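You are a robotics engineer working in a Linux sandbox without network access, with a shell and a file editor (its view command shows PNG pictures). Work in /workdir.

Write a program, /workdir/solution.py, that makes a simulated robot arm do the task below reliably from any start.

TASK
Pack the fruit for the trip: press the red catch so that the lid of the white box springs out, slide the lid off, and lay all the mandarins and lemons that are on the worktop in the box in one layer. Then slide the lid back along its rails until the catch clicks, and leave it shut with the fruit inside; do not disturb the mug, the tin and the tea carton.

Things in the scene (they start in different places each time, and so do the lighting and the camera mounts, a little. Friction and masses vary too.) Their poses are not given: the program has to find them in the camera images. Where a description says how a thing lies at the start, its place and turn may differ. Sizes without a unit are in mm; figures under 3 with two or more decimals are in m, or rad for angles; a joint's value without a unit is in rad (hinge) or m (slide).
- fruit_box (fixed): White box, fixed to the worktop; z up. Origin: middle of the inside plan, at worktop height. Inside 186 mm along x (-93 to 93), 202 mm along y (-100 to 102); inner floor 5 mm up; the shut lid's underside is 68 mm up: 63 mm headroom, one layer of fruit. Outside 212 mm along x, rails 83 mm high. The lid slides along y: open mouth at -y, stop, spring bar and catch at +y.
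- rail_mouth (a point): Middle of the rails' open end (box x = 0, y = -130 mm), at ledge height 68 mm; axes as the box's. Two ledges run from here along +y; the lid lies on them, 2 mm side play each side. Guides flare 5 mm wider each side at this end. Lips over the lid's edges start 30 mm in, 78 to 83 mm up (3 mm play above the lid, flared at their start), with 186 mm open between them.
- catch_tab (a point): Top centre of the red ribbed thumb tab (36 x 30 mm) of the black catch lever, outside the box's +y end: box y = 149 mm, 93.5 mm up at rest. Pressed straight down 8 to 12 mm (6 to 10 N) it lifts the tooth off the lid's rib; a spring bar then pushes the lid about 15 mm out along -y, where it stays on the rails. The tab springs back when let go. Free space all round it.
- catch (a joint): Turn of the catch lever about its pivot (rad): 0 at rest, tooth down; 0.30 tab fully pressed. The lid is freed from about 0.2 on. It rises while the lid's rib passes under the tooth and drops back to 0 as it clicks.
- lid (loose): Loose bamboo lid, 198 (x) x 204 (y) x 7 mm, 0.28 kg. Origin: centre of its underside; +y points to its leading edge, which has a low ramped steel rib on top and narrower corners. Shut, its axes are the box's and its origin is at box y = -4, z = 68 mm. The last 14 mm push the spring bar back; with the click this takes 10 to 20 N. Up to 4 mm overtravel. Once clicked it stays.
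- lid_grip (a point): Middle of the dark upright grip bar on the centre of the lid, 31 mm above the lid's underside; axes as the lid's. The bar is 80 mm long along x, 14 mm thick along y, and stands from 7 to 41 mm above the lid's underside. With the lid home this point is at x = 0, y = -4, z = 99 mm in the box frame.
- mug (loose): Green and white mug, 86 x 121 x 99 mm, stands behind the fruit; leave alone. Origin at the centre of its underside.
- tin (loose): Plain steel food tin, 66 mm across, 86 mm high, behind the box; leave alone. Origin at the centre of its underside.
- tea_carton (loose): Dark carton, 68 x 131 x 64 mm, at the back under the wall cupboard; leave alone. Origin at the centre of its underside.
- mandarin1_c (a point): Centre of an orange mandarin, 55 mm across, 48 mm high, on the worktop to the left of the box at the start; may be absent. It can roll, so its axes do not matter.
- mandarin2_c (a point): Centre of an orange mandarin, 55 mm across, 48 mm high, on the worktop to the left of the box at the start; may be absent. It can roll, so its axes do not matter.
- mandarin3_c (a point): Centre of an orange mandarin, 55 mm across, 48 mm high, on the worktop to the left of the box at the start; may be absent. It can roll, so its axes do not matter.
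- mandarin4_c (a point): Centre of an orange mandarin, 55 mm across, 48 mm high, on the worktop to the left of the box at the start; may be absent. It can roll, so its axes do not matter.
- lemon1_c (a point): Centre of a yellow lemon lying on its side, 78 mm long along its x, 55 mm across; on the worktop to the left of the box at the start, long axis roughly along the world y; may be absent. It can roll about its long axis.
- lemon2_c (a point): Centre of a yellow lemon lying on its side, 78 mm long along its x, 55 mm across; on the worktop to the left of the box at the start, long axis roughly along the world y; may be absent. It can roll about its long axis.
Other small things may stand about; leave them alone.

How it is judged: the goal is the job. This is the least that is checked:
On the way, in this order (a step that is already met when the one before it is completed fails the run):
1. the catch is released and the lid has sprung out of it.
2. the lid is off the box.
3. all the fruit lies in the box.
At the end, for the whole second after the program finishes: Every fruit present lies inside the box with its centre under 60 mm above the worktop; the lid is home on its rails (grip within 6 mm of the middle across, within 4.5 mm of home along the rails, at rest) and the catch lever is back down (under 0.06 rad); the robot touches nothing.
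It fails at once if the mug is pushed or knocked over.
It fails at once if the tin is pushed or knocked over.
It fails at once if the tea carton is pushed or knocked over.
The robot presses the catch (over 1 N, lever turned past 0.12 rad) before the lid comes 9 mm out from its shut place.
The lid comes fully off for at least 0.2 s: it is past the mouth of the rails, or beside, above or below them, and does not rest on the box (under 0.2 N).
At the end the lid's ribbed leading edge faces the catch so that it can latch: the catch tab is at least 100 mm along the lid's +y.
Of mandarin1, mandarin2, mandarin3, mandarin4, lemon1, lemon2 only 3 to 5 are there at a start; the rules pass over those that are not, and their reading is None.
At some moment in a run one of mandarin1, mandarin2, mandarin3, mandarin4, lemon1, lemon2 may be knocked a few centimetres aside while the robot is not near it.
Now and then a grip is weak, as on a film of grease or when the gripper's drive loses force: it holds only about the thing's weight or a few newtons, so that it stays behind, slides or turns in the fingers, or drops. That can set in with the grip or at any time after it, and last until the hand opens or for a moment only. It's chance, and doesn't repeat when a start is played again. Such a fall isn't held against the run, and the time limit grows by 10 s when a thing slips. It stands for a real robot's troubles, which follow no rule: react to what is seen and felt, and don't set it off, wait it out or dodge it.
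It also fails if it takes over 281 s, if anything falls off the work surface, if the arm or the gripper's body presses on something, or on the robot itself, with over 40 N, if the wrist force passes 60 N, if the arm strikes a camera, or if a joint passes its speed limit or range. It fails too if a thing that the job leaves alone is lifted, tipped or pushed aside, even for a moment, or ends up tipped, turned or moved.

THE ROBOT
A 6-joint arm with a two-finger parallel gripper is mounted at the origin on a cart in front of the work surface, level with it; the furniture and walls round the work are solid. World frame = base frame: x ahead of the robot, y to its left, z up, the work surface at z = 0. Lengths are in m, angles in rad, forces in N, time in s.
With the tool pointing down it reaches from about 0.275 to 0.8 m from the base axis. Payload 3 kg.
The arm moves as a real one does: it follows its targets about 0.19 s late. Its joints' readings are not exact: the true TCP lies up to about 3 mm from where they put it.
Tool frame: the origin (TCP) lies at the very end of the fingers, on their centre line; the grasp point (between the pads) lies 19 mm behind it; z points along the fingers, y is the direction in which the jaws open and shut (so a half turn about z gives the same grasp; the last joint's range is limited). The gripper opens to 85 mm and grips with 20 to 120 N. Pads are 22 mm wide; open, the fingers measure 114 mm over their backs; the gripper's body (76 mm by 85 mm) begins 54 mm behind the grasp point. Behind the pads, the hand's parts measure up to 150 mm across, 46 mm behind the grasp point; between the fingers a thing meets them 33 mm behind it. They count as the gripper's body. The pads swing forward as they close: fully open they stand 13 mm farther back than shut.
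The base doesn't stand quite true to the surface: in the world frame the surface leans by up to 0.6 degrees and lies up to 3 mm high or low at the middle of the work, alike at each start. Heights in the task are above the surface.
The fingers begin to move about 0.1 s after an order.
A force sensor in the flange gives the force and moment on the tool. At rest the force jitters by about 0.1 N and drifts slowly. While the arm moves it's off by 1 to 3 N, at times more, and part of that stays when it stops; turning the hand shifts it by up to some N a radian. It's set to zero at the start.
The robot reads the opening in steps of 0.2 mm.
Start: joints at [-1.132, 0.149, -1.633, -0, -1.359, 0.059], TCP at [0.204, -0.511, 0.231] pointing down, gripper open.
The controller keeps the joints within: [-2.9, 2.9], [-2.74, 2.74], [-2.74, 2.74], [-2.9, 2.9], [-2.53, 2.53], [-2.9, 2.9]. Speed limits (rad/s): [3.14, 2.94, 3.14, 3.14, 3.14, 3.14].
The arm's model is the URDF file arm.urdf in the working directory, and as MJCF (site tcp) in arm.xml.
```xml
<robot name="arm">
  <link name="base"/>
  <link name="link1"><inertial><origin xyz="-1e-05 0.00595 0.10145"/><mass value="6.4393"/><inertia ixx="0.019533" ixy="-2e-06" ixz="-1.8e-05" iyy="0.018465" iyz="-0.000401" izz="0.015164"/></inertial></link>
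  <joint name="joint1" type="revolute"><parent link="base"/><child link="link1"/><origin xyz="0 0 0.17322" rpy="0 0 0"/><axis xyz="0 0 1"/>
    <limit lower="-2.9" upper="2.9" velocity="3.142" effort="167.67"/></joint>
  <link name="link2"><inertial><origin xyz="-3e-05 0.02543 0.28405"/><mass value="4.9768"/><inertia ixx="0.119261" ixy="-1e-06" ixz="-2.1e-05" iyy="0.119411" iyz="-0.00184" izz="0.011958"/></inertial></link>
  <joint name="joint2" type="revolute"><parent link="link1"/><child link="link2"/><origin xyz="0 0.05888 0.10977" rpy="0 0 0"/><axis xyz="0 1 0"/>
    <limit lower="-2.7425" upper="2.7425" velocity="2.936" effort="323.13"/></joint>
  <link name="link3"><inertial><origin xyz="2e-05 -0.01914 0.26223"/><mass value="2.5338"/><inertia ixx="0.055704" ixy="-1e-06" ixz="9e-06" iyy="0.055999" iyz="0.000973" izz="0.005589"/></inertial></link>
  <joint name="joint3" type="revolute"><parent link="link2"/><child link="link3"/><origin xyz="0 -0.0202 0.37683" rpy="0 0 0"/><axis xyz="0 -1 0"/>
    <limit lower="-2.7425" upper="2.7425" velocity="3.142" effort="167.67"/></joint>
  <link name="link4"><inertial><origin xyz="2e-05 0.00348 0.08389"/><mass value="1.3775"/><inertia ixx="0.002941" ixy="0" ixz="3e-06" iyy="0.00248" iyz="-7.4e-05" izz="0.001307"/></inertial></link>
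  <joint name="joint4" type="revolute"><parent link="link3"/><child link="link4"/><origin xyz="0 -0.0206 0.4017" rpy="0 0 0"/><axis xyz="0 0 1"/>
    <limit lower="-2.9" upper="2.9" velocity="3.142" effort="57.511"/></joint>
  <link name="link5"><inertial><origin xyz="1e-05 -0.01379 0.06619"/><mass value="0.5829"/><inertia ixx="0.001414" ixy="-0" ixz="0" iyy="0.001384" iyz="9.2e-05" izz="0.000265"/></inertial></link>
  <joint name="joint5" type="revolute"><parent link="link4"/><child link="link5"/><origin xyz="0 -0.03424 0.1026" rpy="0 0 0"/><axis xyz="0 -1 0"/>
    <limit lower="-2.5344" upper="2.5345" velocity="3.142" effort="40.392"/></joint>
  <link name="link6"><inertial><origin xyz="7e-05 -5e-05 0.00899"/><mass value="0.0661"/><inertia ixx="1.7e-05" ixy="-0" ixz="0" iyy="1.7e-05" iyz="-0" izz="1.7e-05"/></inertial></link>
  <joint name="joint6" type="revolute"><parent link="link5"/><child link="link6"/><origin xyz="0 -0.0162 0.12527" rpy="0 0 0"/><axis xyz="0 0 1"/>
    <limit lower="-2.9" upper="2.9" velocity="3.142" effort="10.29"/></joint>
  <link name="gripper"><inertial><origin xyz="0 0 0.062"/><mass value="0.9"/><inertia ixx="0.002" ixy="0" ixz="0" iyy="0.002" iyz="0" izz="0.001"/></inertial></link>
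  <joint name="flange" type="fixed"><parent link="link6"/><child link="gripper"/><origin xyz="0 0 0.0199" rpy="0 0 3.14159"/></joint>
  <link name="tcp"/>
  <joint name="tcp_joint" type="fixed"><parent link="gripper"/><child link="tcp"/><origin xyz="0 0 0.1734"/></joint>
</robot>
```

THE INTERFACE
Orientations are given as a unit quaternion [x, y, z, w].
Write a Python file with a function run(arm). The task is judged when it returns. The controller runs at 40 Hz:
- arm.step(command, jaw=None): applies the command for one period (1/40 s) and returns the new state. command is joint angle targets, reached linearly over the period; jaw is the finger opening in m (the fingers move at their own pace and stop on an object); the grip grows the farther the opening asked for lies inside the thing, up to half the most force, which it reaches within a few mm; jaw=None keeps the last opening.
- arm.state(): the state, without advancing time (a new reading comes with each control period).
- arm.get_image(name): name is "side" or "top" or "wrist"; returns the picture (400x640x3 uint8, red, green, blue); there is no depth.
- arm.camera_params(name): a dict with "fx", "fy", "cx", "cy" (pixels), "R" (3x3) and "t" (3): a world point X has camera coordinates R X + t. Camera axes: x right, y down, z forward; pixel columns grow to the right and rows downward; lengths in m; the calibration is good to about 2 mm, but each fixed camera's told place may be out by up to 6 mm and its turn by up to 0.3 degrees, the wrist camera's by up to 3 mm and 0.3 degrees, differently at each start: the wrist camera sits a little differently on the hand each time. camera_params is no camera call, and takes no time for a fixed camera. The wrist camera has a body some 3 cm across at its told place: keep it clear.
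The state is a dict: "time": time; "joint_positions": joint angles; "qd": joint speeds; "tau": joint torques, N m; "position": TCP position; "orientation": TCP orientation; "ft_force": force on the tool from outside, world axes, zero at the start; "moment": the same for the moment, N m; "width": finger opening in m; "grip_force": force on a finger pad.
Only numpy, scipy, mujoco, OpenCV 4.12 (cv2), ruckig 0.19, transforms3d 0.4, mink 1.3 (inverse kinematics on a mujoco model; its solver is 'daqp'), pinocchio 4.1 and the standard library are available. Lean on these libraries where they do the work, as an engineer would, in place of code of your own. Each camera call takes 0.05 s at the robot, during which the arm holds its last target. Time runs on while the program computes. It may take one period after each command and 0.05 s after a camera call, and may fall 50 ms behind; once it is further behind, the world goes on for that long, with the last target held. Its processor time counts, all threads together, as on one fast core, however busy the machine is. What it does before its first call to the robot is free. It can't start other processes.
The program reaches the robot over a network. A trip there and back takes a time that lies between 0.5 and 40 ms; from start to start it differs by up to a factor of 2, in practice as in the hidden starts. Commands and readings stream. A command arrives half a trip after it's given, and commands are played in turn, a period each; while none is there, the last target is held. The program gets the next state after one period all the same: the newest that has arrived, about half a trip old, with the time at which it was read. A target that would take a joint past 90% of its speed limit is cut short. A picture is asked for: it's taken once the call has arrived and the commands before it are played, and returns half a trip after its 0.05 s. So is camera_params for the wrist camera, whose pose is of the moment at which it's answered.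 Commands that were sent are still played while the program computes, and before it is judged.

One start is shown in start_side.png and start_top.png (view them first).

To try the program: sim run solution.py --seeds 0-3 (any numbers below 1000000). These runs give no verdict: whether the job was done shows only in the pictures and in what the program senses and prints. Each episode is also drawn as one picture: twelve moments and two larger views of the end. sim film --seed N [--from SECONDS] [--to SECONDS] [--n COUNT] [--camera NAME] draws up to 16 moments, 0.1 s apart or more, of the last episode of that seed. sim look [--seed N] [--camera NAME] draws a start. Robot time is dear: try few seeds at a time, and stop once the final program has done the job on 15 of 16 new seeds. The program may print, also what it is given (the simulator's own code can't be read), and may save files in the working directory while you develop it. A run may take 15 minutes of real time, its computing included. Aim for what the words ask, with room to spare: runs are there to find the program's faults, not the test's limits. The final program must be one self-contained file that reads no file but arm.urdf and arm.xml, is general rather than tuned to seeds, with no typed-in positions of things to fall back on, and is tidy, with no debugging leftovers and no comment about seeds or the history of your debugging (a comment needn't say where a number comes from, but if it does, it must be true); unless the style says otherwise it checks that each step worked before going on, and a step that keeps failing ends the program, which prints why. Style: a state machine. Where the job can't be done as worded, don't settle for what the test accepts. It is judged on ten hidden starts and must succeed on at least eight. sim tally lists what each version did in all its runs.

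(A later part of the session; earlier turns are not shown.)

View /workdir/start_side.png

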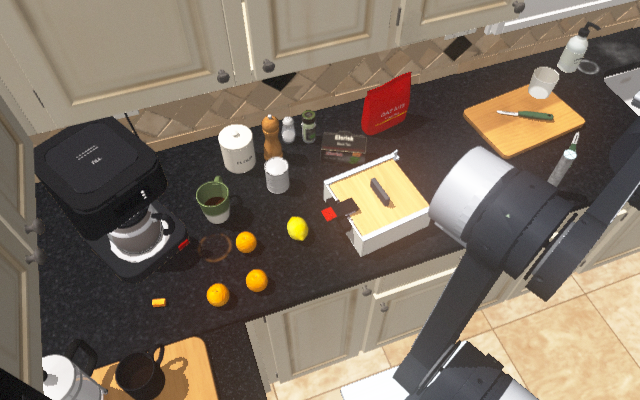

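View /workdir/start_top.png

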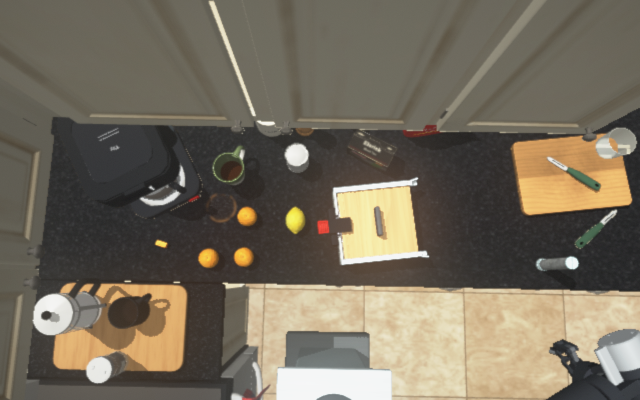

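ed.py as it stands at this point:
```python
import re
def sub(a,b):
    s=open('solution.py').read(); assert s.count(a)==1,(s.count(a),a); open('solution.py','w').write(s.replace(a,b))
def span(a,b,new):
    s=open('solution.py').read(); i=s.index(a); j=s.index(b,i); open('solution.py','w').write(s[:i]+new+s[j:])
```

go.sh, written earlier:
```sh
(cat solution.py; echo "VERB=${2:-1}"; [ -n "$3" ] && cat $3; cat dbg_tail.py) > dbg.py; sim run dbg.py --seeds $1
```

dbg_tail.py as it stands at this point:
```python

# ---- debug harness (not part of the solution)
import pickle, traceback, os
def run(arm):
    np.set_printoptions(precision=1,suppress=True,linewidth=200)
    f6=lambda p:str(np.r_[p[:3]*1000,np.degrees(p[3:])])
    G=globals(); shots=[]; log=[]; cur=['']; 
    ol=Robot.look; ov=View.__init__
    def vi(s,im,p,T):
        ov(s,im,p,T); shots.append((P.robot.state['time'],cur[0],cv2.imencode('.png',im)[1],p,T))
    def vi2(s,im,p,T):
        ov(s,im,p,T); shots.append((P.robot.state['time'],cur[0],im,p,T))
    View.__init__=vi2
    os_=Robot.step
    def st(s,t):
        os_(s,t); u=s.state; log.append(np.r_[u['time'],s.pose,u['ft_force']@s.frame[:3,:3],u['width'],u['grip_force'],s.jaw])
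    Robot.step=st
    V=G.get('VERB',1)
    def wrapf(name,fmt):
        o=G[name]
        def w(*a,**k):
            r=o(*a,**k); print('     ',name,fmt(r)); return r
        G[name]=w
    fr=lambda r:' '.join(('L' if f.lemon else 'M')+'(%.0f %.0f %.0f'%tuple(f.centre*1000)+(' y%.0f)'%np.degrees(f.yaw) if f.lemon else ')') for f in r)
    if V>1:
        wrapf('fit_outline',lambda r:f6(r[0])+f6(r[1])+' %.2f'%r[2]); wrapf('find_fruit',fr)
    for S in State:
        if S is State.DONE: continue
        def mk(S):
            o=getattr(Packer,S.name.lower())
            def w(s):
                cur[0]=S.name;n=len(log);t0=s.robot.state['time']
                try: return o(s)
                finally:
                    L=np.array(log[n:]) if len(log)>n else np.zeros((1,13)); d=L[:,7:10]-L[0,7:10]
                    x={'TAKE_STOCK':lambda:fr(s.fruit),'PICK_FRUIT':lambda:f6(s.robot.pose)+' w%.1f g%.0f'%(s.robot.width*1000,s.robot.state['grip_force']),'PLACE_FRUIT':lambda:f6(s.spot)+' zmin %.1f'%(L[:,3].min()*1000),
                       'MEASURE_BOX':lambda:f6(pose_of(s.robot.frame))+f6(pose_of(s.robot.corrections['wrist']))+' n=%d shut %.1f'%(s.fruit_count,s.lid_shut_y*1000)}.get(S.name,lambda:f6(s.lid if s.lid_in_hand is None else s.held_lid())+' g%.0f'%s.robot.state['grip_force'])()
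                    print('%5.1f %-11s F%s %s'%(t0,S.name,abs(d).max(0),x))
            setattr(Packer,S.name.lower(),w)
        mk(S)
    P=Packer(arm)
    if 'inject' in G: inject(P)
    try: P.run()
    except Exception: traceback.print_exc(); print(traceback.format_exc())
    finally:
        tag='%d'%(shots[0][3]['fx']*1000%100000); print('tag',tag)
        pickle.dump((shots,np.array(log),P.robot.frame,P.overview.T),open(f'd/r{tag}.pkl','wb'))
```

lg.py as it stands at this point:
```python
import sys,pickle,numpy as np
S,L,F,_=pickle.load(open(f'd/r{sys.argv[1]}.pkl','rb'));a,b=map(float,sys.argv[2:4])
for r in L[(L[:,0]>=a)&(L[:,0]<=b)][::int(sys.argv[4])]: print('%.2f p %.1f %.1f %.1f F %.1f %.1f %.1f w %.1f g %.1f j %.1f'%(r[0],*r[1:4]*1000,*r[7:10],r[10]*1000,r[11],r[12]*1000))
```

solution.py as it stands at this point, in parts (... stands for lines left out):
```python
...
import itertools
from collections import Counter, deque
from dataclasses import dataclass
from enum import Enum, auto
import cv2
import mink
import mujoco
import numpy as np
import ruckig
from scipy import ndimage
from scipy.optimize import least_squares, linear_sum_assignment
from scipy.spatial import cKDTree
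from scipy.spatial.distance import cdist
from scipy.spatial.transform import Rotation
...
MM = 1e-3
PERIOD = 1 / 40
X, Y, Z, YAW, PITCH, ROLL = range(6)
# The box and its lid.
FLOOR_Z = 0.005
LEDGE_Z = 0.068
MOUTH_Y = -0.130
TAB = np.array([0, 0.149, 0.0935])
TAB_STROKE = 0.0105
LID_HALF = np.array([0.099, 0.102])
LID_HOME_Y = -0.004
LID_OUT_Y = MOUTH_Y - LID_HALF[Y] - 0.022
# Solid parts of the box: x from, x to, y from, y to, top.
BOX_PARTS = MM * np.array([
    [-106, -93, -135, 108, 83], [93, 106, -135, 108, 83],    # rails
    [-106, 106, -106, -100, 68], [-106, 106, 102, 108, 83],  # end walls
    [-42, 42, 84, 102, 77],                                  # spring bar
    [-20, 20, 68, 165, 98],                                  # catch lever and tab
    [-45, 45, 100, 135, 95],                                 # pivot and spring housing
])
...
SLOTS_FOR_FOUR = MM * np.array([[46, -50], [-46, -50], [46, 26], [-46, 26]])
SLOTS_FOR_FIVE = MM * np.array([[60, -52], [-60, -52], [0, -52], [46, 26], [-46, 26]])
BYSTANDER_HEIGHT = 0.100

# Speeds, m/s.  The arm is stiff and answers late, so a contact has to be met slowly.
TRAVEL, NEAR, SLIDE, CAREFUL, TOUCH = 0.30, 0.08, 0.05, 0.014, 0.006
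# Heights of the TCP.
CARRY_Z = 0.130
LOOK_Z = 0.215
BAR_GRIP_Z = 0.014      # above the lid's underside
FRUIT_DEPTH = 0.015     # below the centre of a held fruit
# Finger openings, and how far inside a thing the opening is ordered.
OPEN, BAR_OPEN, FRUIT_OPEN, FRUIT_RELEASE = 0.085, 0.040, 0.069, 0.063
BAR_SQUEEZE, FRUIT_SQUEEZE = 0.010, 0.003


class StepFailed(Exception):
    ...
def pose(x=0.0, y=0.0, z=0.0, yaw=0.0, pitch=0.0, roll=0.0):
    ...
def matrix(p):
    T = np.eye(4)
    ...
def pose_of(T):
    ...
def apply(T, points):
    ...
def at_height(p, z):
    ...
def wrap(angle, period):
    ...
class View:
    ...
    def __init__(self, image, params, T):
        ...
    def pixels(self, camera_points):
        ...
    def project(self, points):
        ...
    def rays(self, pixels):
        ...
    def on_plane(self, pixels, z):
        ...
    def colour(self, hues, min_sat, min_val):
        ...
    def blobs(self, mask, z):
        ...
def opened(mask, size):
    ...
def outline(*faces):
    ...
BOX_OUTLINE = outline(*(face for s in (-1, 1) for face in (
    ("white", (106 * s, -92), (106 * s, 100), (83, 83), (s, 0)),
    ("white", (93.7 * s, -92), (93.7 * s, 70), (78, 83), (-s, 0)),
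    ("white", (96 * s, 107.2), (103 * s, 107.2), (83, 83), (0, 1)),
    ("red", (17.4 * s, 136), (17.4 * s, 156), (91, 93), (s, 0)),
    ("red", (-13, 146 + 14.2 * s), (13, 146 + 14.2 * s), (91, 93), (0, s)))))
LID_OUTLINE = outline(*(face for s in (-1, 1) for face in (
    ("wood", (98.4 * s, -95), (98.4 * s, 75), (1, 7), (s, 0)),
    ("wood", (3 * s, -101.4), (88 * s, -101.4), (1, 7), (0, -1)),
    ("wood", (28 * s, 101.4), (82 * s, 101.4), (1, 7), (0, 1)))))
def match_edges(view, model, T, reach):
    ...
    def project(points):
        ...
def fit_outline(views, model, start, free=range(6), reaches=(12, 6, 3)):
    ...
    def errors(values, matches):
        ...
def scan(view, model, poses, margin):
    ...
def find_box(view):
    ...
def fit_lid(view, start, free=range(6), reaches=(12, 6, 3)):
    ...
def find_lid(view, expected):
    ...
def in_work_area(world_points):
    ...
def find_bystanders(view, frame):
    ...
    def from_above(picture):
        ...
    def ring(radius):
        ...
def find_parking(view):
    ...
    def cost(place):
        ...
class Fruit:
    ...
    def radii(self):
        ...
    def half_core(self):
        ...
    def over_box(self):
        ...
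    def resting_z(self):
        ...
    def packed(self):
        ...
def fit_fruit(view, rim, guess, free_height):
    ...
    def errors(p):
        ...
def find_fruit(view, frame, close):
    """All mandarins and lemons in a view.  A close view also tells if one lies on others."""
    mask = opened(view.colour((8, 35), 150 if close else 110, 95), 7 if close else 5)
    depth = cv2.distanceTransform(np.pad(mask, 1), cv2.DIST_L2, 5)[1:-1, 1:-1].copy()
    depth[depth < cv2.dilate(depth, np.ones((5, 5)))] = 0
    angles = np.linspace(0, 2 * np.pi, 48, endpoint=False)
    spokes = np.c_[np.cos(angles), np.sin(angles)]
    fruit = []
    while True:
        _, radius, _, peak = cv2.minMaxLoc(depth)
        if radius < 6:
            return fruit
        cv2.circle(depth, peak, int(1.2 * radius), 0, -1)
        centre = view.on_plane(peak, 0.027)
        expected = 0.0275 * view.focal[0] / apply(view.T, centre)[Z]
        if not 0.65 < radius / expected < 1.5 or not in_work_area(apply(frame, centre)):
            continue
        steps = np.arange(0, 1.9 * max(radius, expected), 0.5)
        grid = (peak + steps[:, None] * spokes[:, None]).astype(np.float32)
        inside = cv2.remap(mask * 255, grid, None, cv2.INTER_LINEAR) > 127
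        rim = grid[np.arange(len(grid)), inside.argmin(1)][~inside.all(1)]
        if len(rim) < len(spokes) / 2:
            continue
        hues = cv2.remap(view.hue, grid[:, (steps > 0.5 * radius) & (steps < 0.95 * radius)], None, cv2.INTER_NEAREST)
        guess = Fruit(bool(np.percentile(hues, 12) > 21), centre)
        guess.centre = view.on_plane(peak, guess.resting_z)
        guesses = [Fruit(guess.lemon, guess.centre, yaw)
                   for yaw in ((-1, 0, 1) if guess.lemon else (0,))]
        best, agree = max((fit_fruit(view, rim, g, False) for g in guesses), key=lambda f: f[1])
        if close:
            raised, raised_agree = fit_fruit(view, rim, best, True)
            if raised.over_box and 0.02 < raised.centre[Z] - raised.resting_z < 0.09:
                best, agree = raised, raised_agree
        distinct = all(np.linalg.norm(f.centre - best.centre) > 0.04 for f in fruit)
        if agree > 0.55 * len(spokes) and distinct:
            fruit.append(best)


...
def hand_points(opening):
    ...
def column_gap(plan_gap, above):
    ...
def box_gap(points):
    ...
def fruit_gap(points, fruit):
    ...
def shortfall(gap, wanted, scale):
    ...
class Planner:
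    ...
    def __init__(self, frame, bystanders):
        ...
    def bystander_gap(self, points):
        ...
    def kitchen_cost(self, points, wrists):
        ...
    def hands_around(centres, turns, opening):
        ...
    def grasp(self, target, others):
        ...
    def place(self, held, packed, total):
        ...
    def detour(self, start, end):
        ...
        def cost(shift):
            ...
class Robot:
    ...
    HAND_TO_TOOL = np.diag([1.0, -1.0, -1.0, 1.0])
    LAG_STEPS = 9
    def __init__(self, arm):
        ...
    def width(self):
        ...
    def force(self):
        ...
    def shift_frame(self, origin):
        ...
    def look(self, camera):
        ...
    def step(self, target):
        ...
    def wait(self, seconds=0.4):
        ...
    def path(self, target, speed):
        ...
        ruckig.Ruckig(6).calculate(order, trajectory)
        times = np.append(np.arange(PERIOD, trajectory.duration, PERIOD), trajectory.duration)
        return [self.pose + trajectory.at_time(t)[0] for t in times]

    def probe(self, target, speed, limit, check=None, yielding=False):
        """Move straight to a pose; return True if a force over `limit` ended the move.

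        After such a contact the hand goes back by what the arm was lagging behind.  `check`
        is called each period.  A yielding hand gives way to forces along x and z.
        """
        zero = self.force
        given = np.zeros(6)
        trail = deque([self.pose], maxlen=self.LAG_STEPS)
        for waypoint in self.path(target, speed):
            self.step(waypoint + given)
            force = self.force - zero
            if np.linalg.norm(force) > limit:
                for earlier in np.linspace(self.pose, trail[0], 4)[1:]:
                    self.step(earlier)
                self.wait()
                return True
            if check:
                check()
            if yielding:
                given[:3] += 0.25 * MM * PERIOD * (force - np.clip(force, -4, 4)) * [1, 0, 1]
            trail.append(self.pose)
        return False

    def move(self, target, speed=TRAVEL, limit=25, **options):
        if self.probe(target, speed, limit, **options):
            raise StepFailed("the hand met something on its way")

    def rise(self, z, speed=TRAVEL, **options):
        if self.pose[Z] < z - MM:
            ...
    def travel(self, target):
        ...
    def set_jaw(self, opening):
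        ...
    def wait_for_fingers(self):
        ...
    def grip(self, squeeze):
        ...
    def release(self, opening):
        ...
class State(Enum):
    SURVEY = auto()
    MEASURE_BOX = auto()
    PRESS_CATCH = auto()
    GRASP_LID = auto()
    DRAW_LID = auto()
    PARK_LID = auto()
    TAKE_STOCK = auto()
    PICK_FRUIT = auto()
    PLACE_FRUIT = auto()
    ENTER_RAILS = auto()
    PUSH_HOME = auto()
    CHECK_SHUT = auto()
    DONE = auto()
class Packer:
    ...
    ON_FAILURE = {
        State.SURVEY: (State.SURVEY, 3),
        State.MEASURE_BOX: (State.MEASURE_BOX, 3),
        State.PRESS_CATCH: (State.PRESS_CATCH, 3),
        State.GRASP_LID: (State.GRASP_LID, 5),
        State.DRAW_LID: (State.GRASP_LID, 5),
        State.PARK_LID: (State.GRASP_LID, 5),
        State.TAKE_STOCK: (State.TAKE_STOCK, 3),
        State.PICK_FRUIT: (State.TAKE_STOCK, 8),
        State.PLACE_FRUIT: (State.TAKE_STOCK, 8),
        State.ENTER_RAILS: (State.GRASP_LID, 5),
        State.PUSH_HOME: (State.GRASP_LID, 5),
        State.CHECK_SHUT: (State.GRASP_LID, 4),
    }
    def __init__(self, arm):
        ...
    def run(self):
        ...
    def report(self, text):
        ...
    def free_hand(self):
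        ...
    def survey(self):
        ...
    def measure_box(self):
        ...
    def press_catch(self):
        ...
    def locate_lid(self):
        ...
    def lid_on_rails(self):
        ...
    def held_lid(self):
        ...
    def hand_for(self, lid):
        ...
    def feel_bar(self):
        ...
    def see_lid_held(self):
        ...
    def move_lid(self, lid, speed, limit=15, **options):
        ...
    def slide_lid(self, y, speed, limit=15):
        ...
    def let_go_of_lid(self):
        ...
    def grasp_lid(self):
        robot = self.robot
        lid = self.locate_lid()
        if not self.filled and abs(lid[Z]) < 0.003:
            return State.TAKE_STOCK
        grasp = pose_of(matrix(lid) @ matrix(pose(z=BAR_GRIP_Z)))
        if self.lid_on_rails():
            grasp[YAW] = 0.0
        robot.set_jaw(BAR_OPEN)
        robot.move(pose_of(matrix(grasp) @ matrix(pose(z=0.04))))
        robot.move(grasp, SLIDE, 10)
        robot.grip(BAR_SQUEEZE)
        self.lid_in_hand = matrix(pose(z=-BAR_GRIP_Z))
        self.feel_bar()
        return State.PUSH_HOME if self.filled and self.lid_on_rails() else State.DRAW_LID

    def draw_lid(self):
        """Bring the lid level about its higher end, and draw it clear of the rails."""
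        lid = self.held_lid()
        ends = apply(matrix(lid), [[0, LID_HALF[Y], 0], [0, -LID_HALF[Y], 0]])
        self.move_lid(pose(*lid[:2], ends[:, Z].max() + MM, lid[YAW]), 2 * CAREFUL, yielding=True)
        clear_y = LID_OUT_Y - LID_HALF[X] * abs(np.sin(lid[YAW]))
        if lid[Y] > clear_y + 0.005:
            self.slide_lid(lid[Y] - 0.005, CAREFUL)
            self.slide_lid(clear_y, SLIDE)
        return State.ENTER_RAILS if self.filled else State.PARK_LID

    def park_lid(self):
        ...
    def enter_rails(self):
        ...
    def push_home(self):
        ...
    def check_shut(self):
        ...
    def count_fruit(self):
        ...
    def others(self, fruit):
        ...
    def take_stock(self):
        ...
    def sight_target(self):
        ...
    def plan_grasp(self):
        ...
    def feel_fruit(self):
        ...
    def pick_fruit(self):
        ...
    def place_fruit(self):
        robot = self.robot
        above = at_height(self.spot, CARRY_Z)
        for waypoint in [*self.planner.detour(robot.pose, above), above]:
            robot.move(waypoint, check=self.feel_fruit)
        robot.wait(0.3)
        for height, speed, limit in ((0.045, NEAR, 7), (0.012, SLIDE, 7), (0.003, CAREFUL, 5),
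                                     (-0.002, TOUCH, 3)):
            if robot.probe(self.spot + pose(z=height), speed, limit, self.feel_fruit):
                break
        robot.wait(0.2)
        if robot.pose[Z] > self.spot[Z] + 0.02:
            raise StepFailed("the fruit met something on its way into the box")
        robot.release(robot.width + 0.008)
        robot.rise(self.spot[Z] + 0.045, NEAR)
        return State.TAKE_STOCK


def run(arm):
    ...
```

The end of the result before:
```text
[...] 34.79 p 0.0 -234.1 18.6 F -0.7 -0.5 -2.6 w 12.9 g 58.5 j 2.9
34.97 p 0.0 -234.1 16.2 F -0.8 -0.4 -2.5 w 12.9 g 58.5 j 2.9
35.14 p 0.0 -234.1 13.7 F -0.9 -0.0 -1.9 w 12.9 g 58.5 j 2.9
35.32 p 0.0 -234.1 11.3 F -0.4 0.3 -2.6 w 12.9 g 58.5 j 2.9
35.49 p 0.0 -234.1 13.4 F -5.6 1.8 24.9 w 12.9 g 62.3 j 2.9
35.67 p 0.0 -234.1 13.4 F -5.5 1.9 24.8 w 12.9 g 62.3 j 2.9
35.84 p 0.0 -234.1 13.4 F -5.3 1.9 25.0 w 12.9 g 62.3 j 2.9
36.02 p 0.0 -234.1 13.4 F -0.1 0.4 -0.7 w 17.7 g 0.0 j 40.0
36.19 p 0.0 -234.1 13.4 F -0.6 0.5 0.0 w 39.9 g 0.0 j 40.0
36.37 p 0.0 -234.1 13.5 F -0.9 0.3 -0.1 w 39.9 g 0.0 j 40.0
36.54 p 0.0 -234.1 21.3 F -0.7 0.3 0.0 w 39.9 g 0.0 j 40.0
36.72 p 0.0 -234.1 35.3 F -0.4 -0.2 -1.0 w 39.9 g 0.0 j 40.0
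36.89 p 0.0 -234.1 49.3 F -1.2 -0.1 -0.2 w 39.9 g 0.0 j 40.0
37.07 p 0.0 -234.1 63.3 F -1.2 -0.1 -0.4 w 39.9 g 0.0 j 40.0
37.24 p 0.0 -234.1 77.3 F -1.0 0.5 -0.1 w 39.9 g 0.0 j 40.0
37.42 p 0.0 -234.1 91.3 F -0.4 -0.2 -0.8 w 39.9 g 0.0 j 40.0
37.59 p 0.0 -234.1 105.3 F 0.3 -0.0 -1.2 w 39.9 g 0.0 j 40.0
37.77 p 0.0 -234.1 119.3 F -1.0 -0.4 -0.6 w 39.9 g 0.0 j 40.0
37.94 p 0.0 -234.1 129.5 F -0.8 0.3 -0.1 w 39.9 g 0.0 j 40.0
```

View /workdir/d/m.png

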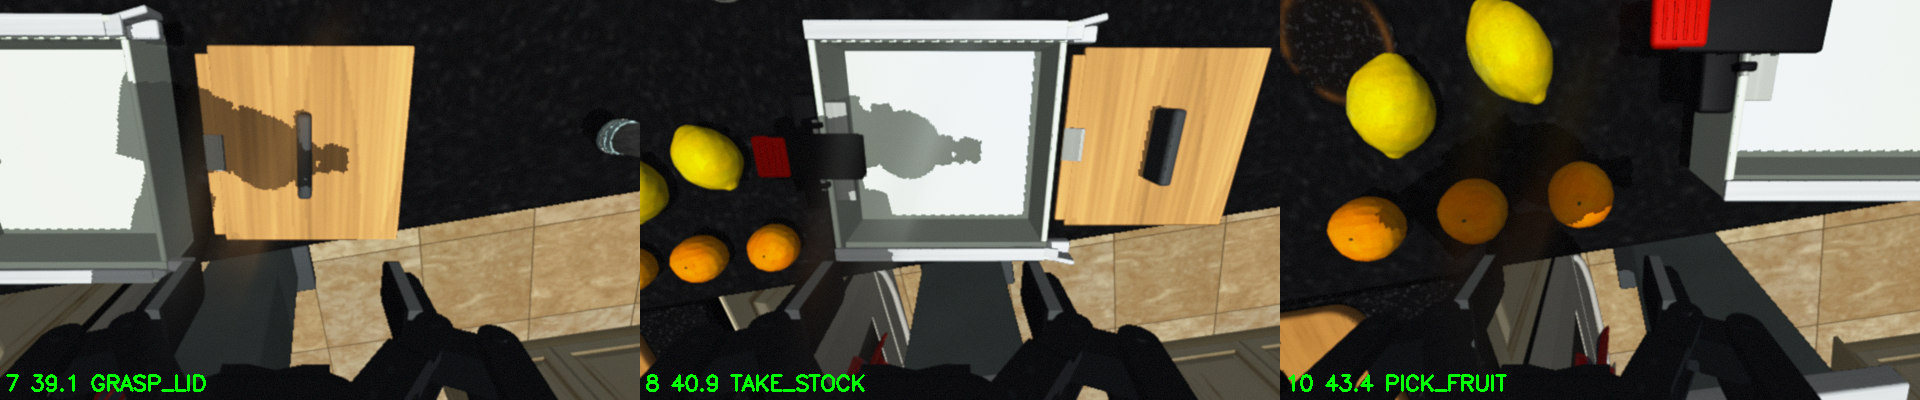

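```bash
cd /workdir; python3 - <<'E'
from ed import *
sub('''    mask = opened(view.colour((8, 35), 150 if close else 110, 95), 7 if close else 5)
''','''    chroma = view.sat * view.val.astype(np.float32) / 255
    glow = 0.25 * cv2.dilate(chroma, np.ones((15, 15)))
    mask = view.colour((8, 35), 150 if close else 110, 45) & (chroma > glow)
    mask = opened(mask, 7 if close else 5)
    strength = np.log(chroma + 25)      # on this scale a fruit's rim outdoes a shadow's edge
''')
span('        inside = cv2.remap(mask * 255','        if len(rim)','''        fall = -ndimage.gaussian_filter1d(cv2.remap(strength, grid, None, cv2.INTER_LINEAR),
                                          1.5, axis=1, order=1)
        rim = grid[np.arange(len(grid)), fall.argmax(1) - 1][fall.max(1) > 0.07]
''')
sub('''        zero = self.force
        given''','''        zero = self.free_force if yielding else self.force
        given''')
span('                for earlier in np.linspace','                return True','''                self.back_off(trail[0], zero, limit)
''')
sub('''        After such a contact the hand goes back by what the arm was lagging behind.  `check`
        is called each period.  A yielding hand gives way to forces along x and z.''','''        `check` is called each period.  A yielding hand measures forces against `free_force`
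        and gives way to them along x and z.''')
sub('''    def move(self, target, speed=TRAVEL''','''    def back_off(self, earlier, zero, limit):
        """Undo what was ordered while the arm lagged, and ease off until the force is small."""
        back = earlier - self.pose
        for waypoint in np.linspace(self.pose, earlier, 4)[1:]:
            self.step(waypoint)
        self.wait(0.3)
        nudge = pose(*back[:3]) * 0.1 * MM / max(np.linalg.norm(back[:3]), 1e-6)
        for _ in range(20):
            if np.linalg.norm(self.force - zero) < limit + 2:
                break
            self.step(self.pose + nudge)

    def move(self, target, speed=TRAVEL''')
sub('''maxlen=3)
''','''maxlen=3)
        self.free_force = np.zeros(3)   # the reading while the held thing touches nothing
''')
sub('''        robot.grip(BAR_SQUEEZE)
        self.lid_in_hand = matrix(pose(z=-BAR_GRIP_Z))
        self.feel_bar()
''','''        robot.wait(0.3)
        robot.free_force = robot.force - [0, 0, LID_WEIGHT]
        robot.grip(BAR_SQUEEZE)
        self.lid_in_hand = matrix(pose(z=-BAR_GRIP_Z - PAD_ADVANCE))
        self.feel_bar()
        robot.move(robot.pose + pose(z=PAD_ADVANCE + LID_FLOAT), CAREFUL, 35)
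        robot.wait(0.3)
''')
sub('ends[:, Z].max() + MM,','ends[:, Z].max(),')
sub('LID_HOME_Y = -0.004\n','LID_WEIGHT = 2.7\nLID_FLOAT = 0.0012      # a held lid slides this far above the ledges\nLID_HOME_Y = -0.004\n')
sub('FRUIT_DEPTH = ','PAD_ADVANCE = 0.0006    # the pads push the lid down by this much as they squeeze\nFRUIT_DEPTH = ')
E
cat > t6.py <<'E'
from solution import *
import pickle,time,sys,solution
fr=lambda r:' '.join(('L' if f.lemon else 'M')+'(%.0f %.0f %.0f'%tuple(f.centre*1000)+(' y%.0f)'%np.degrees(f.yaw) if f.lemon else ')') for f in r)
if 'v' in sys.argv:
    o=solution.fit_fruit
    def w(*a):
        r=o(*a);print('      ',a[3],fr([r[0]]),r[1],len(a[1]));return r
    solution.fit_fruit=w
S,L,F,_=pickle.load(open(f'd/r{sys.argv[1]}.pkl','rb'))
for k in eval(sys.argv[2]):
    v=View(*S[k][2:]);t=time.time();print(k,S[k][1],fr(find_fruit(v,F,v.focal[0]<400)),'%.2f'%(time.time()-t))
E
python3 t6.py 75787 '[8,9,10]' v; python3 t3.py | cut -c1-250 | head -13;  python3 t3.py | sed -n 14,56p | awk -F'[][]' '{printf "%s:%s | ",$1,$4}'
```

```text
       False L(-14 252 28 y34) 48 48
       False L(-14 252 28 y34) 48 48
       False L(-14 252 28 y34) 48 48
       True L(-14 251 29 y34) 48 48
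       False M(-121 204 24) 48 48
       True M(-117 199 31) 48 48
       False M(-136 295 24) 48 48
       True M(-130 285 35) 48 48
8 TAKE_STOCK L(-14 252 28 y34) M(-121 204 24) M(-136 295 24) 0.05
       False L(-57 341 27 y-8) 48 48
       False L(-57 341 27 y-8) 48 48
       False L(-57 341 27 y-8) 48 48
       False L(-19 250 27 y33) 48 48
       False L(-19 250 27 y33) 48 48
       False L(-19 250 27 y33) 48 48
       False M(-141 292 24) 48 48
       False M(-158 384 24) 48 48
       False M(-125 201 24) 48 48
       False M(88 382 24) 20 42
9 TAKE_STOCK L(-57 341 27 y-8) L(-19 250 27 y33) M(-141 292 24) M(-158 384 24) M(-125 201 24) 0.06
       False L(-53 341 27 y-10) 48 48
       False L(-53 341 27 y-10) 48 48
       False L(-53 341 27 y-10) 48 48
       True L(-53 343 25 y-11) 48 48
       False L(-14 249 27 y27) 43 48
       False L(-14 249 27 y27) 43 48
       False L(-14 249 27 y27) 43 48
       True L(-14 249 26 y28) 42 48
       False M(-137 292 24) 48 48
       True M(-136 291 27) 48 48
       False M(-153 385 24) 48 48
       True M(-150 380 31) 48 48
10 PICK_FRUIT L(-53 341 27 y-10) L(-14 249 27 y27) M(-137 292 24) M(-153 385 24) 0.06
[ 0.565  -0.0492  0.      0.1782  0.      0.    ]
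[-0.0008 -0.0075  0.     -0.0052  0.      0.    ] 0.5240963855421686
[-0.0009 -0.0097  0.0032 -0.0071  0.0048  0.0067] [-0.0017 -0.0001  0.     -0.0005 -0.0007 -0.0013] 0.9819277108433735
(array([ 0.    , -0.0043,  0.0676,  0.0029, -0.0011, -0.    ]), np.float64(1.0)) [ 0.     -0.0042  0.068   0.0027  0.      0.    ]
(array([-0.    , -0.0221,  0.0672,  0.0025, -0.0015, -0.0001]), np.float64(0.9814814814814815)) [ 0.     -0.0219  0.068   0.0018  0.      0.    ]
(array([-0.0001, -0.022 ,  0.0665,  0.0006,  0.0018, -0.0001]), np.float64(0.8148148148148148)) [ 0.0126 -0.0239  0.0664  0.0016 -0.0006  0.0298]
0 0.09506440162658691 [(True, array([-0.0265,  0.3831,  0.0275]), np.float64(-0.38)), (True, array([0.0213, 0.2727, 0.0275]), np.float64(-0.55)), (False, array([0.0597, 0.4288, 0.024 ]), np.float64(-0.02)), (False, array([-0.0738,  0.2394,  0.024 ]),
5 0.09389376640319824 [(True, array([-0.0264,  0.3831,  0.0275]), np.float64(-0.36)), (True, array([0.0212, 0.2727, 0.0275]), np.float64(-0.57)), (False, array([0.0597, 0.4287, 0.024 ]), np.float64(-0.07)), (False, array([-0.0741,  0.2395,  0.024 ]),
3 0.06732487678527832 [(True, array([0.0226, 0.2653, 0.0275]), np.float64(-0.6)), (False, array([-0.0736,  0.2331,  0.024 ]), np.float64(0.79))]
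6 0.06134915351867676 [(True, array([0.0247, 0.2646, 0.0275]), np.float64(-0.58)), (False, array([-0.0716,  0.2325,  0.024 ]), np.float64(0.42))]
8 0.10277819633483887 [(False, array([0.0607, 0.42  , 0.024 ]), np.float64(0.06)), (True, array([0.0213, 0.2645, 0.0275]), np.float64(-0.57)), (True, array([-0.0256,  0.3749,  0.0275]), np.float64(-0.4)), (False, array([-0.0745,  0.2314,  0.024 ]), n
11 0.08770442008972168 [(False, array([0.0587, 0.418 , 0.024 ]), np.float64(-0.02)), (True, array([-0.0275,  0.3732,  0.0275]), np.float64(-0.43)), (True, array([0.0199, 0.2625, 0.0275]), np.float64(-0.64))]
12 0.10201430320739746 [(True, array([0.0228, 0.2646, 0.0275]), np.float64(-0.61)), (True, array([-0.0249,  0.3752,  0.0275]), np.float64(-0.48)), (False, array([-0.072 ,  0.2319,  0.024 ]), np.float64(-0.01))]
1 :1, 1, 0, 0 | 2 :1, 0, 0, 0, 0 | 3 :0, 0, 0 | 4 :1, 1, 0, 0, 0 | 5 :1, 0, 0 | 6 :1, 1, 0, 0, 0, 0 | 7 :1, 1, 0, 0 | 8 :1, 0, 0, 0 | 9 :1, 1, 0 | 10 :1, 1, 0, 0 | 11 :1, 0, 0 | 12 :1, 0, 0, 0 | 13 :1, 0, 0 | 14 :1, 1, 0 | 15 :1, 0, 0 | 16 :1, 0, 0 | 17 :1, 0, 0, 0 | 18 :1, 0, 0 | 19 :1, 1, 0, 0, 0 | 20 :0, 0, 0 | 21 :1, 1, 0, 0 | 22 :1, 0, 0, 0 | 23 :1, 1, 0, 0, 0 | 24 :1, 0, 0 | 25 :1, 0, 0 | 26 :1, 1, 0, 0, 0 | 27 :1, 1, 0, 0 | 28 :1, 0, 0, 0 | 29 :0, 0, 0 | 30 :0, 0, 0 | 31 :1, 0, 0, 0 | 32 :1, 0, 0, 0 | 33 :1, 1, 0, 0 | 34 :1, 0, 0, 0 | 35 :0, 1, 0 | 36 :1, 0, 0, 0 | 37 :1, 1, 0, 0, 0 | 38 :1, 0, 0, 0 | 39 :1, 1, 0, 0, 0 | 40 :1, 0, 0 | 41 :1, 1, 0, 0, 0, 0 | 42 :1, 0, 0, 0, 0 | 0 : 0.   -0.2  -0.24 |
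```

```bash
cd /workdir; python3 - <<'E'
from ed import *
sub('''    mask = opened(mask, 7 if close else 5)
''','''    holes, _ = ndimage.label(~mask)
    stalks = np.bincount(holes.ravel()) < (40 if close else 4)
    mask = opened(mask | stalks[holes], 7 if close else 5)
''')
span('        if len(rim) < len','        guess = Fruit(bool','''        skin = grid[:, (steps > 0.5 * radius) & (steps < 0.95 * radius)]
        hues, vividness = (cv2.remap(c, skin, None, cv2.INTER_NEAREST) for c in (view.hue, chroma))
        if len(rim) < len(spokes) / 2 or np.median(vividness) < (50 if close else 70):
            continue
''')
E
python3 t6.py 75787 '[8,9,10]';  python3 t3.py | sed -n 14,55p | awk -F'[][]' '{printf "%s:%s | ",$1,$4}'; bash go.sh 19 2
```

```text
8 TAKE_STOCK L(-14 252 28 y34) M(-121 204 24) M(-136 295 24) 0.07
9 TAKE_STOCK L(-57 341 27 y-8) L(-19 250 27 y33) M(-141 292 24) M(-158 384 24) M(-125 201 24) 0.08
10 PICK_FRUIT L(-53 341 27 y-10) L(-14 249 27 y27) M(-123 201 24) M(-137 292 24) M(-153 385 24) 0.11
1 :1, 1, 0, 0 | 2 :1, 0, 0, 0, 0 | 3 :0, 0, 0 | 4 :1, 1, 0, 0, 0 | 5 :1, 0, 0 | 6 :1, 1, 0, 0, 0 | 7 :1, 1, 0, 0 | 8 :1, 0, 0 | 9 :1, 1, 0 | 10 :1, 1, 0, 0 | 11 :1, 0, 0 | 12 :1, 0, 0, 0 | 13 :1, 0, 0 | 14 :1, 1, 0 | 15 :1, 0, 0 | 16 :1, 0, 0 | 17 :1, 0, 0, 0 | 18 :1, 0, 0 | 19 :1, 1, 0, 0, 0 | 20 :0, 0, 0 | 21 :1, 1, 0, 0 | 22 :1, 0, 0, 0 | 23 :1, 1, 0, 0, 0 | 24 :1, 0, 0 | 25 :1, 0, 0 | 26 :1, 1, 0, 0, 0 | 27 :1, 1, 0, 0 | 28 :1, 0, 0, 0 | 29 :0, 0, 0 | 30 :0, 0, 0 | 31 :1, 0, 0, 0 | 32 :1, 0, 0, 0 | 33 :1, 1, 0, 0 | 34 :1, 0, 0, 0 | 35 :0, 1, 0 | 36 :1, 0, 0, 0 | 37 :1, 1, 0, 0, 0 | 38 :1, 0, 0, 0 | 39 :1, 1, 0, 0, 0 | 40 :1, 0, 0 | 41 :1, 1, 0, 0, 0 | 42 :1, 0, 0, 0, 0 | seed 19: ran (158.7 s, 8.53 s of it while the program computed)
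  peaks (forces smoothed over 0.04 s; joint_speed as a share of its limit): {'wrist_N': 48.82, 'joint_speed': 0.41}
  printed:
          fit_outline [539.6 -42.    0.   -9.9   0.    0. ][0. 0. 0. 0. 0. 0.] 1.00
      0.0 SURVEY      F[0. 0. 0.] [ 0. -4. 68.  0.  0.  0.] g0
          fit_outline [-4.8 -9.3  0.  -0.9  0.   0. ][0. 0. 0. 0. 0. 0.] 0.53
          fit_outline [ -5.4 -10.6   3.2  -1.    0.5   0.1][-1.5 -0.   0.   0.   0.1  0.1] 0.98
          find_fruit L(-25 367 27 y-10) L(-19 250 27 y32) M(-141 292 24) M(-125 201 24) M(-158 384 24)
          fit_outline [ 0.  -4.9 68.   0.1  0.   0. ][0. 0. 0. 0. 0. 0.] 1.00
      0.0 MEASURE_BOX F[2.3 1.5 2. ] [532.5 -51.6   3.2 -10.8   0.5   0.1][-1.5 -0.   0.   0.   0.1  0.1] n=5 shut -4.9
          fit_outline [  0.  -23.   68.    0.1   0.    0. ][0. 0. 0. 0. 0. 0.] 1.00
     10.4 PRESS_CATCH F[4.9 4.8 4.7] [  0.  -23.   68.    0.1   0.    0. ] g0
          fit_outline [  0.  -22.9  68.    0.1   0.    0. ][0. 0. 0. 0. 0. 0.] 1.00
     19.8 GRASP_LID   F[ 4.9  1.7 15.6] [  0.  -22.9  69.2   0.   -0.    0. ] g59
     24.6 DRAW_LID    F[ 6.   4.8 15.5] [   0.  -254.    70.1    0.    -0.     0. ] g59
          fit_outline [ 0.  -1.1 68.  -0.4  0.   0. ][0. 0. 0. 0. 0. 0.] 0.31
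          fit_outline [  40.7 -253.3    0.    -0.1    0.     0. ][0. 0. 0. 0. 0. 0.] 0.99
     29.9 PARK_LID    F[ 2.8  1.2 14.2] [  40.7 -253.3    0.    -0.1    0.     0. ] g0
          find_fruit L(-16 251 27 y36) M(-136 295 24) M(-121 203 24)
          find_fruit L(-58 341 27 y-8) L(-19 250 27 y32) M(-141 292 24) M(-158 384 24) M(-125 201 24)
     38.5 TAKE_STOCK  F[1.4 2.5 1. ] L(-58 341 27 y-8) L(-19 250 27 y32) M(-141 292 24) M(-158 384 24) M(-125 201 24)
          find_fruit L(-53 341 27 y-11) L(-15 249 27 y27) M(-123 201 24) M(-154 386 24) M(-137 292 24)
          find_fruit L(-52 342 27 y-11) L(-14 250 27 y28) M(-122 202 24) M(-137 293 24) M(-153 386 24)
     40.4 PICK_FRUIT  F[11.4  8.4 51.2] [-122.4  201.6  130.     0.    -0.     0. ] w49.0 g62
     48.0 PLACE_FRUIT F[2.8 2.1 7.7] [ 60.9 -49.6  14.7   0.  -11.5 -13.8] zmin 15.4
          find_fruit L(-14 251 28 y34) M(58 -58 29) M(-136 295 24)
          find_fruit L(-58 341 27 y-9) L(-19 250 27 y33) M(-141 292 24) M(-158 384 24)
     55.1 TAKE_STOCK  F[2.2 0.9 1.9] M(58 -58 29) L(-58 341 27 y-9) L(-19 250 27 y33) M(-141 292 24) M(-158 384 24)
          find_fruit L(-53 341 27 y-10) L(-14 249 27 y24) M(-154 385 24) M(-138 292 24)
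          find_fruit L(-53 341 27 y-10) L(-14 249 27 y23) M(-154 385 24) M(-138 292 24)
     57.2 PICK_FRUIT  F[ 6.5 12.1 47.4] [-138.1  291.9    8.7    0.    -0.     0. ] w51.6 g63
    [ 65.3 s] PICK_FRUIT failed: the hand met something on its way
          find_fruit L(-14 251 28 y35) M(58 -58 29) M(-137 294 24)
          find_fruit L(-57 341 27 y-9) L(-19 250 27 y33) M(-142 291 24) M(-158 384 24)
     68.1 TAKE_STOCK  F[1.3 1.3 1.7] M(58 -58 29) L(-57 341 27 y-9) L(-19 250 27 y33) M(-142 291 24) M(-158 384 24)
          find_fruit L(-53 341 27 y-10) L(-14 249 27 y24) M(-139 292 24) M(-154 385 24)
          find_fruit L(-53 341 27 y-10) L(-14 249 27 y24) M(-154 385 24) M(-139 292 24)
     70.0 PICK_FRUIT  F[ 9.   9.5 47.2] [-139.   291.6    8.7    0.    -0.     0. ] w51.6 g63
    [ 77.9 s] PICK_FRUIT failed: the hand met something on its way
          find_fruit L(-14 251 27 y34) M(58 -58 29) M(-138 294 24)
          find_fruit L(-58 341 27 y-8) L(-19 250 27 y32) M(-158 384 24) M(-143 291 24)
     80.7 TAKE_STOCK  F[1.4 1.7 1.8] M(58 -58 29) L(-58 341 27 y-8) L(-19 250 27 y32) M(-158 384 24) M(-143 291 24)
          find_fruit L(-53 341 27 y-10) L(-14 249 27 y25) M(-140 291 24) M(-154 385 24)
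          find_fruit L(-53 341 27 y-9) L(-14 249 27 y24) M(-140 291 24) M(-154 385 24)
     82.6 PICK_FRUIT  F[ 8.2  9.3 48.1] [-139.9  291.     8.7    0.    -0.     0. ] w51.6 g63
    [ 90.7 s] PICK_FRUIT failed: the hand met something on its way
          find_fruit L(-14 251 28 y33) M(58 -58 29) M(-139 293 24)
          find_fruit L(-58 341 27 y-8) L(-19 250 27 y32) M(-158 384 24) M(-143 289 24)
     93.4 TAKE_STOCK  F[2.2 1.8 1.5] M(58 -58 29) L(-58 341 27 y-8) L(-19 250 27 y32) M(-158 384 24) M(-143 289 24)
          find_fruit L(-53 341 27 y-10) L(-14 249 27 y25) M(-140 290 24) M(-154 385 24)
          find_fruit L(-53 341 27 y-10) L(-14 249 27 y24) M(-140 290 24) M(-154 385 24)
     95.3 PICK_FRUIT  F[ 8.5  9.4 47.2] [-140.2  290.     8.7    0.    -0.     0. ] w51.6 g63
    [103.8 s] PICK_FRUIT failed: the hand met something on its way
          find_fruit L(-14 251 28 y34) M(58 -58 29) M(-139 292 24)
          find_fruit L(-58 341 27 y-8) L(-19 249 27 y32) M(-158 384 24) M(-143 288 24)
    106.6 TAKE_STOCK  F[1.8 1.5 1.5] M(58 -58 29) L(-58 341 27 y-8) L(-19 249 27 y32) M(-158 384 24) M(-143 288 24)
          find_fruit L(-53 341 27 y-10) L(-14 249 27 y25) M(-154 385 24) M(-140 289 24)
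          find_fruit L(-53 341 27 y-10) L(-14 249 27 y24) M(-140 289 24) M(-154 385 24)
    108.5 PICK_FRUIT  F[ 8.6  9.1 47.6] [-140.5  288.9    8.7    0.    -0.     0. ] w51.6 g63
    [116.5 s] PICK_FRUIT failed: the hand met something on its way
          find_fruit L(-14 251 28 y34) M(58 -58 29) M(-139 291 24)
          find_fruit L(-57 341 27 y-9) L(-19 250 27 y33) M(-158 384 24) M(-144 287 24)
    119.2 TAKE_STOCK  F[1.4 2.1 2.2] M(58 -58 29) L(-57 341 27 y-9) L(-19 250 27 y33) M(-158 384 24) M(-144 287 24)
          find_fruit L(-53 341 27 y-10) L(-14 250 27 y25) M(-141 288 24) M(-154 385 24)
          find_fruit L(-53 341 27 y-10) L(-14 249 27 y25) M(-141 288 24) M(-154 385 24)
    121.1 PICK_FRUIT  F[ 8.5  9.6 48. ] [-140.7  287.7    8.7    0.    -0.     0. ] w51.6 g63
    [129.1 s] PICK_FRUIT failed: the hand met something on its way
          find_fruit L(-14 251 28 y34) M(58 -58 29) M(-139 289 24)
          find_fruit L(-58 341 27 y-8) L(-19 250 27 y33) M(-158 384 24) M(-143 286 24)
    131.8 TAKE_STOCK  F[1.8 1.7 2. ] M(58 -58 29) L(-58 341 27 y-8) L(-19 250 27 y33) M(-158 384 24) M(-143 286 24)
          find_fruit L(-53 341 27 y-10) L(-14 249 27 y25) M(-154 385 24) M(-141 287 24)
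          find_fruit L(-53 341 27 y-10) L(-14 249 27 y25) M(-141 287 24) M(-154 385 24)
    133.7 PICK_FRUIT  F[ 8.3  9.7 47.4] [-141.   286.7    8.7    0.    -0.     0. ] w51.6 g63
    [141.7 s] PICK_FRUIT failed: the hand met something on its way
          find_fruit L(-14 251 27 y34) M(58 -58 29) M(-140 288 24)
          find_fruit L(-58 341 27 y-8) L(-19 250 27 y32) M(-158 384 24) M(-144 285 24)
    144.5 TAKE_STOCK  F[1.9 1.5 1.4] M(58 -58 29) L(-58 341 27 y-8) L(-19 250 27 y32) M(-158 384 24) M(-144 285 24)
          find_fruit L(-53 341 27 y-10) L(-14 250 27 y26) M(-154 385 24) M(-141 286 24)
          find_fruit L(-53 341 27 y-10) L(-14 249 27 y25) M(-141 286 24) M(-154 385 24)
    146.4 PICK_FRUIT  F[ 8.6  9.3 47.4] [-141.3  285.6    8.7    0.    -0.     0. ] w51.6 g63
    [154.6 s] PICK_FRUIT failed: the hand met something on its way
    [157.4 s] giving up: PICK_FRUIT failed 8 times
    tag 75787
seed 19 drawn, picture: /workdir/pics/film_4_19.png
1 run
```

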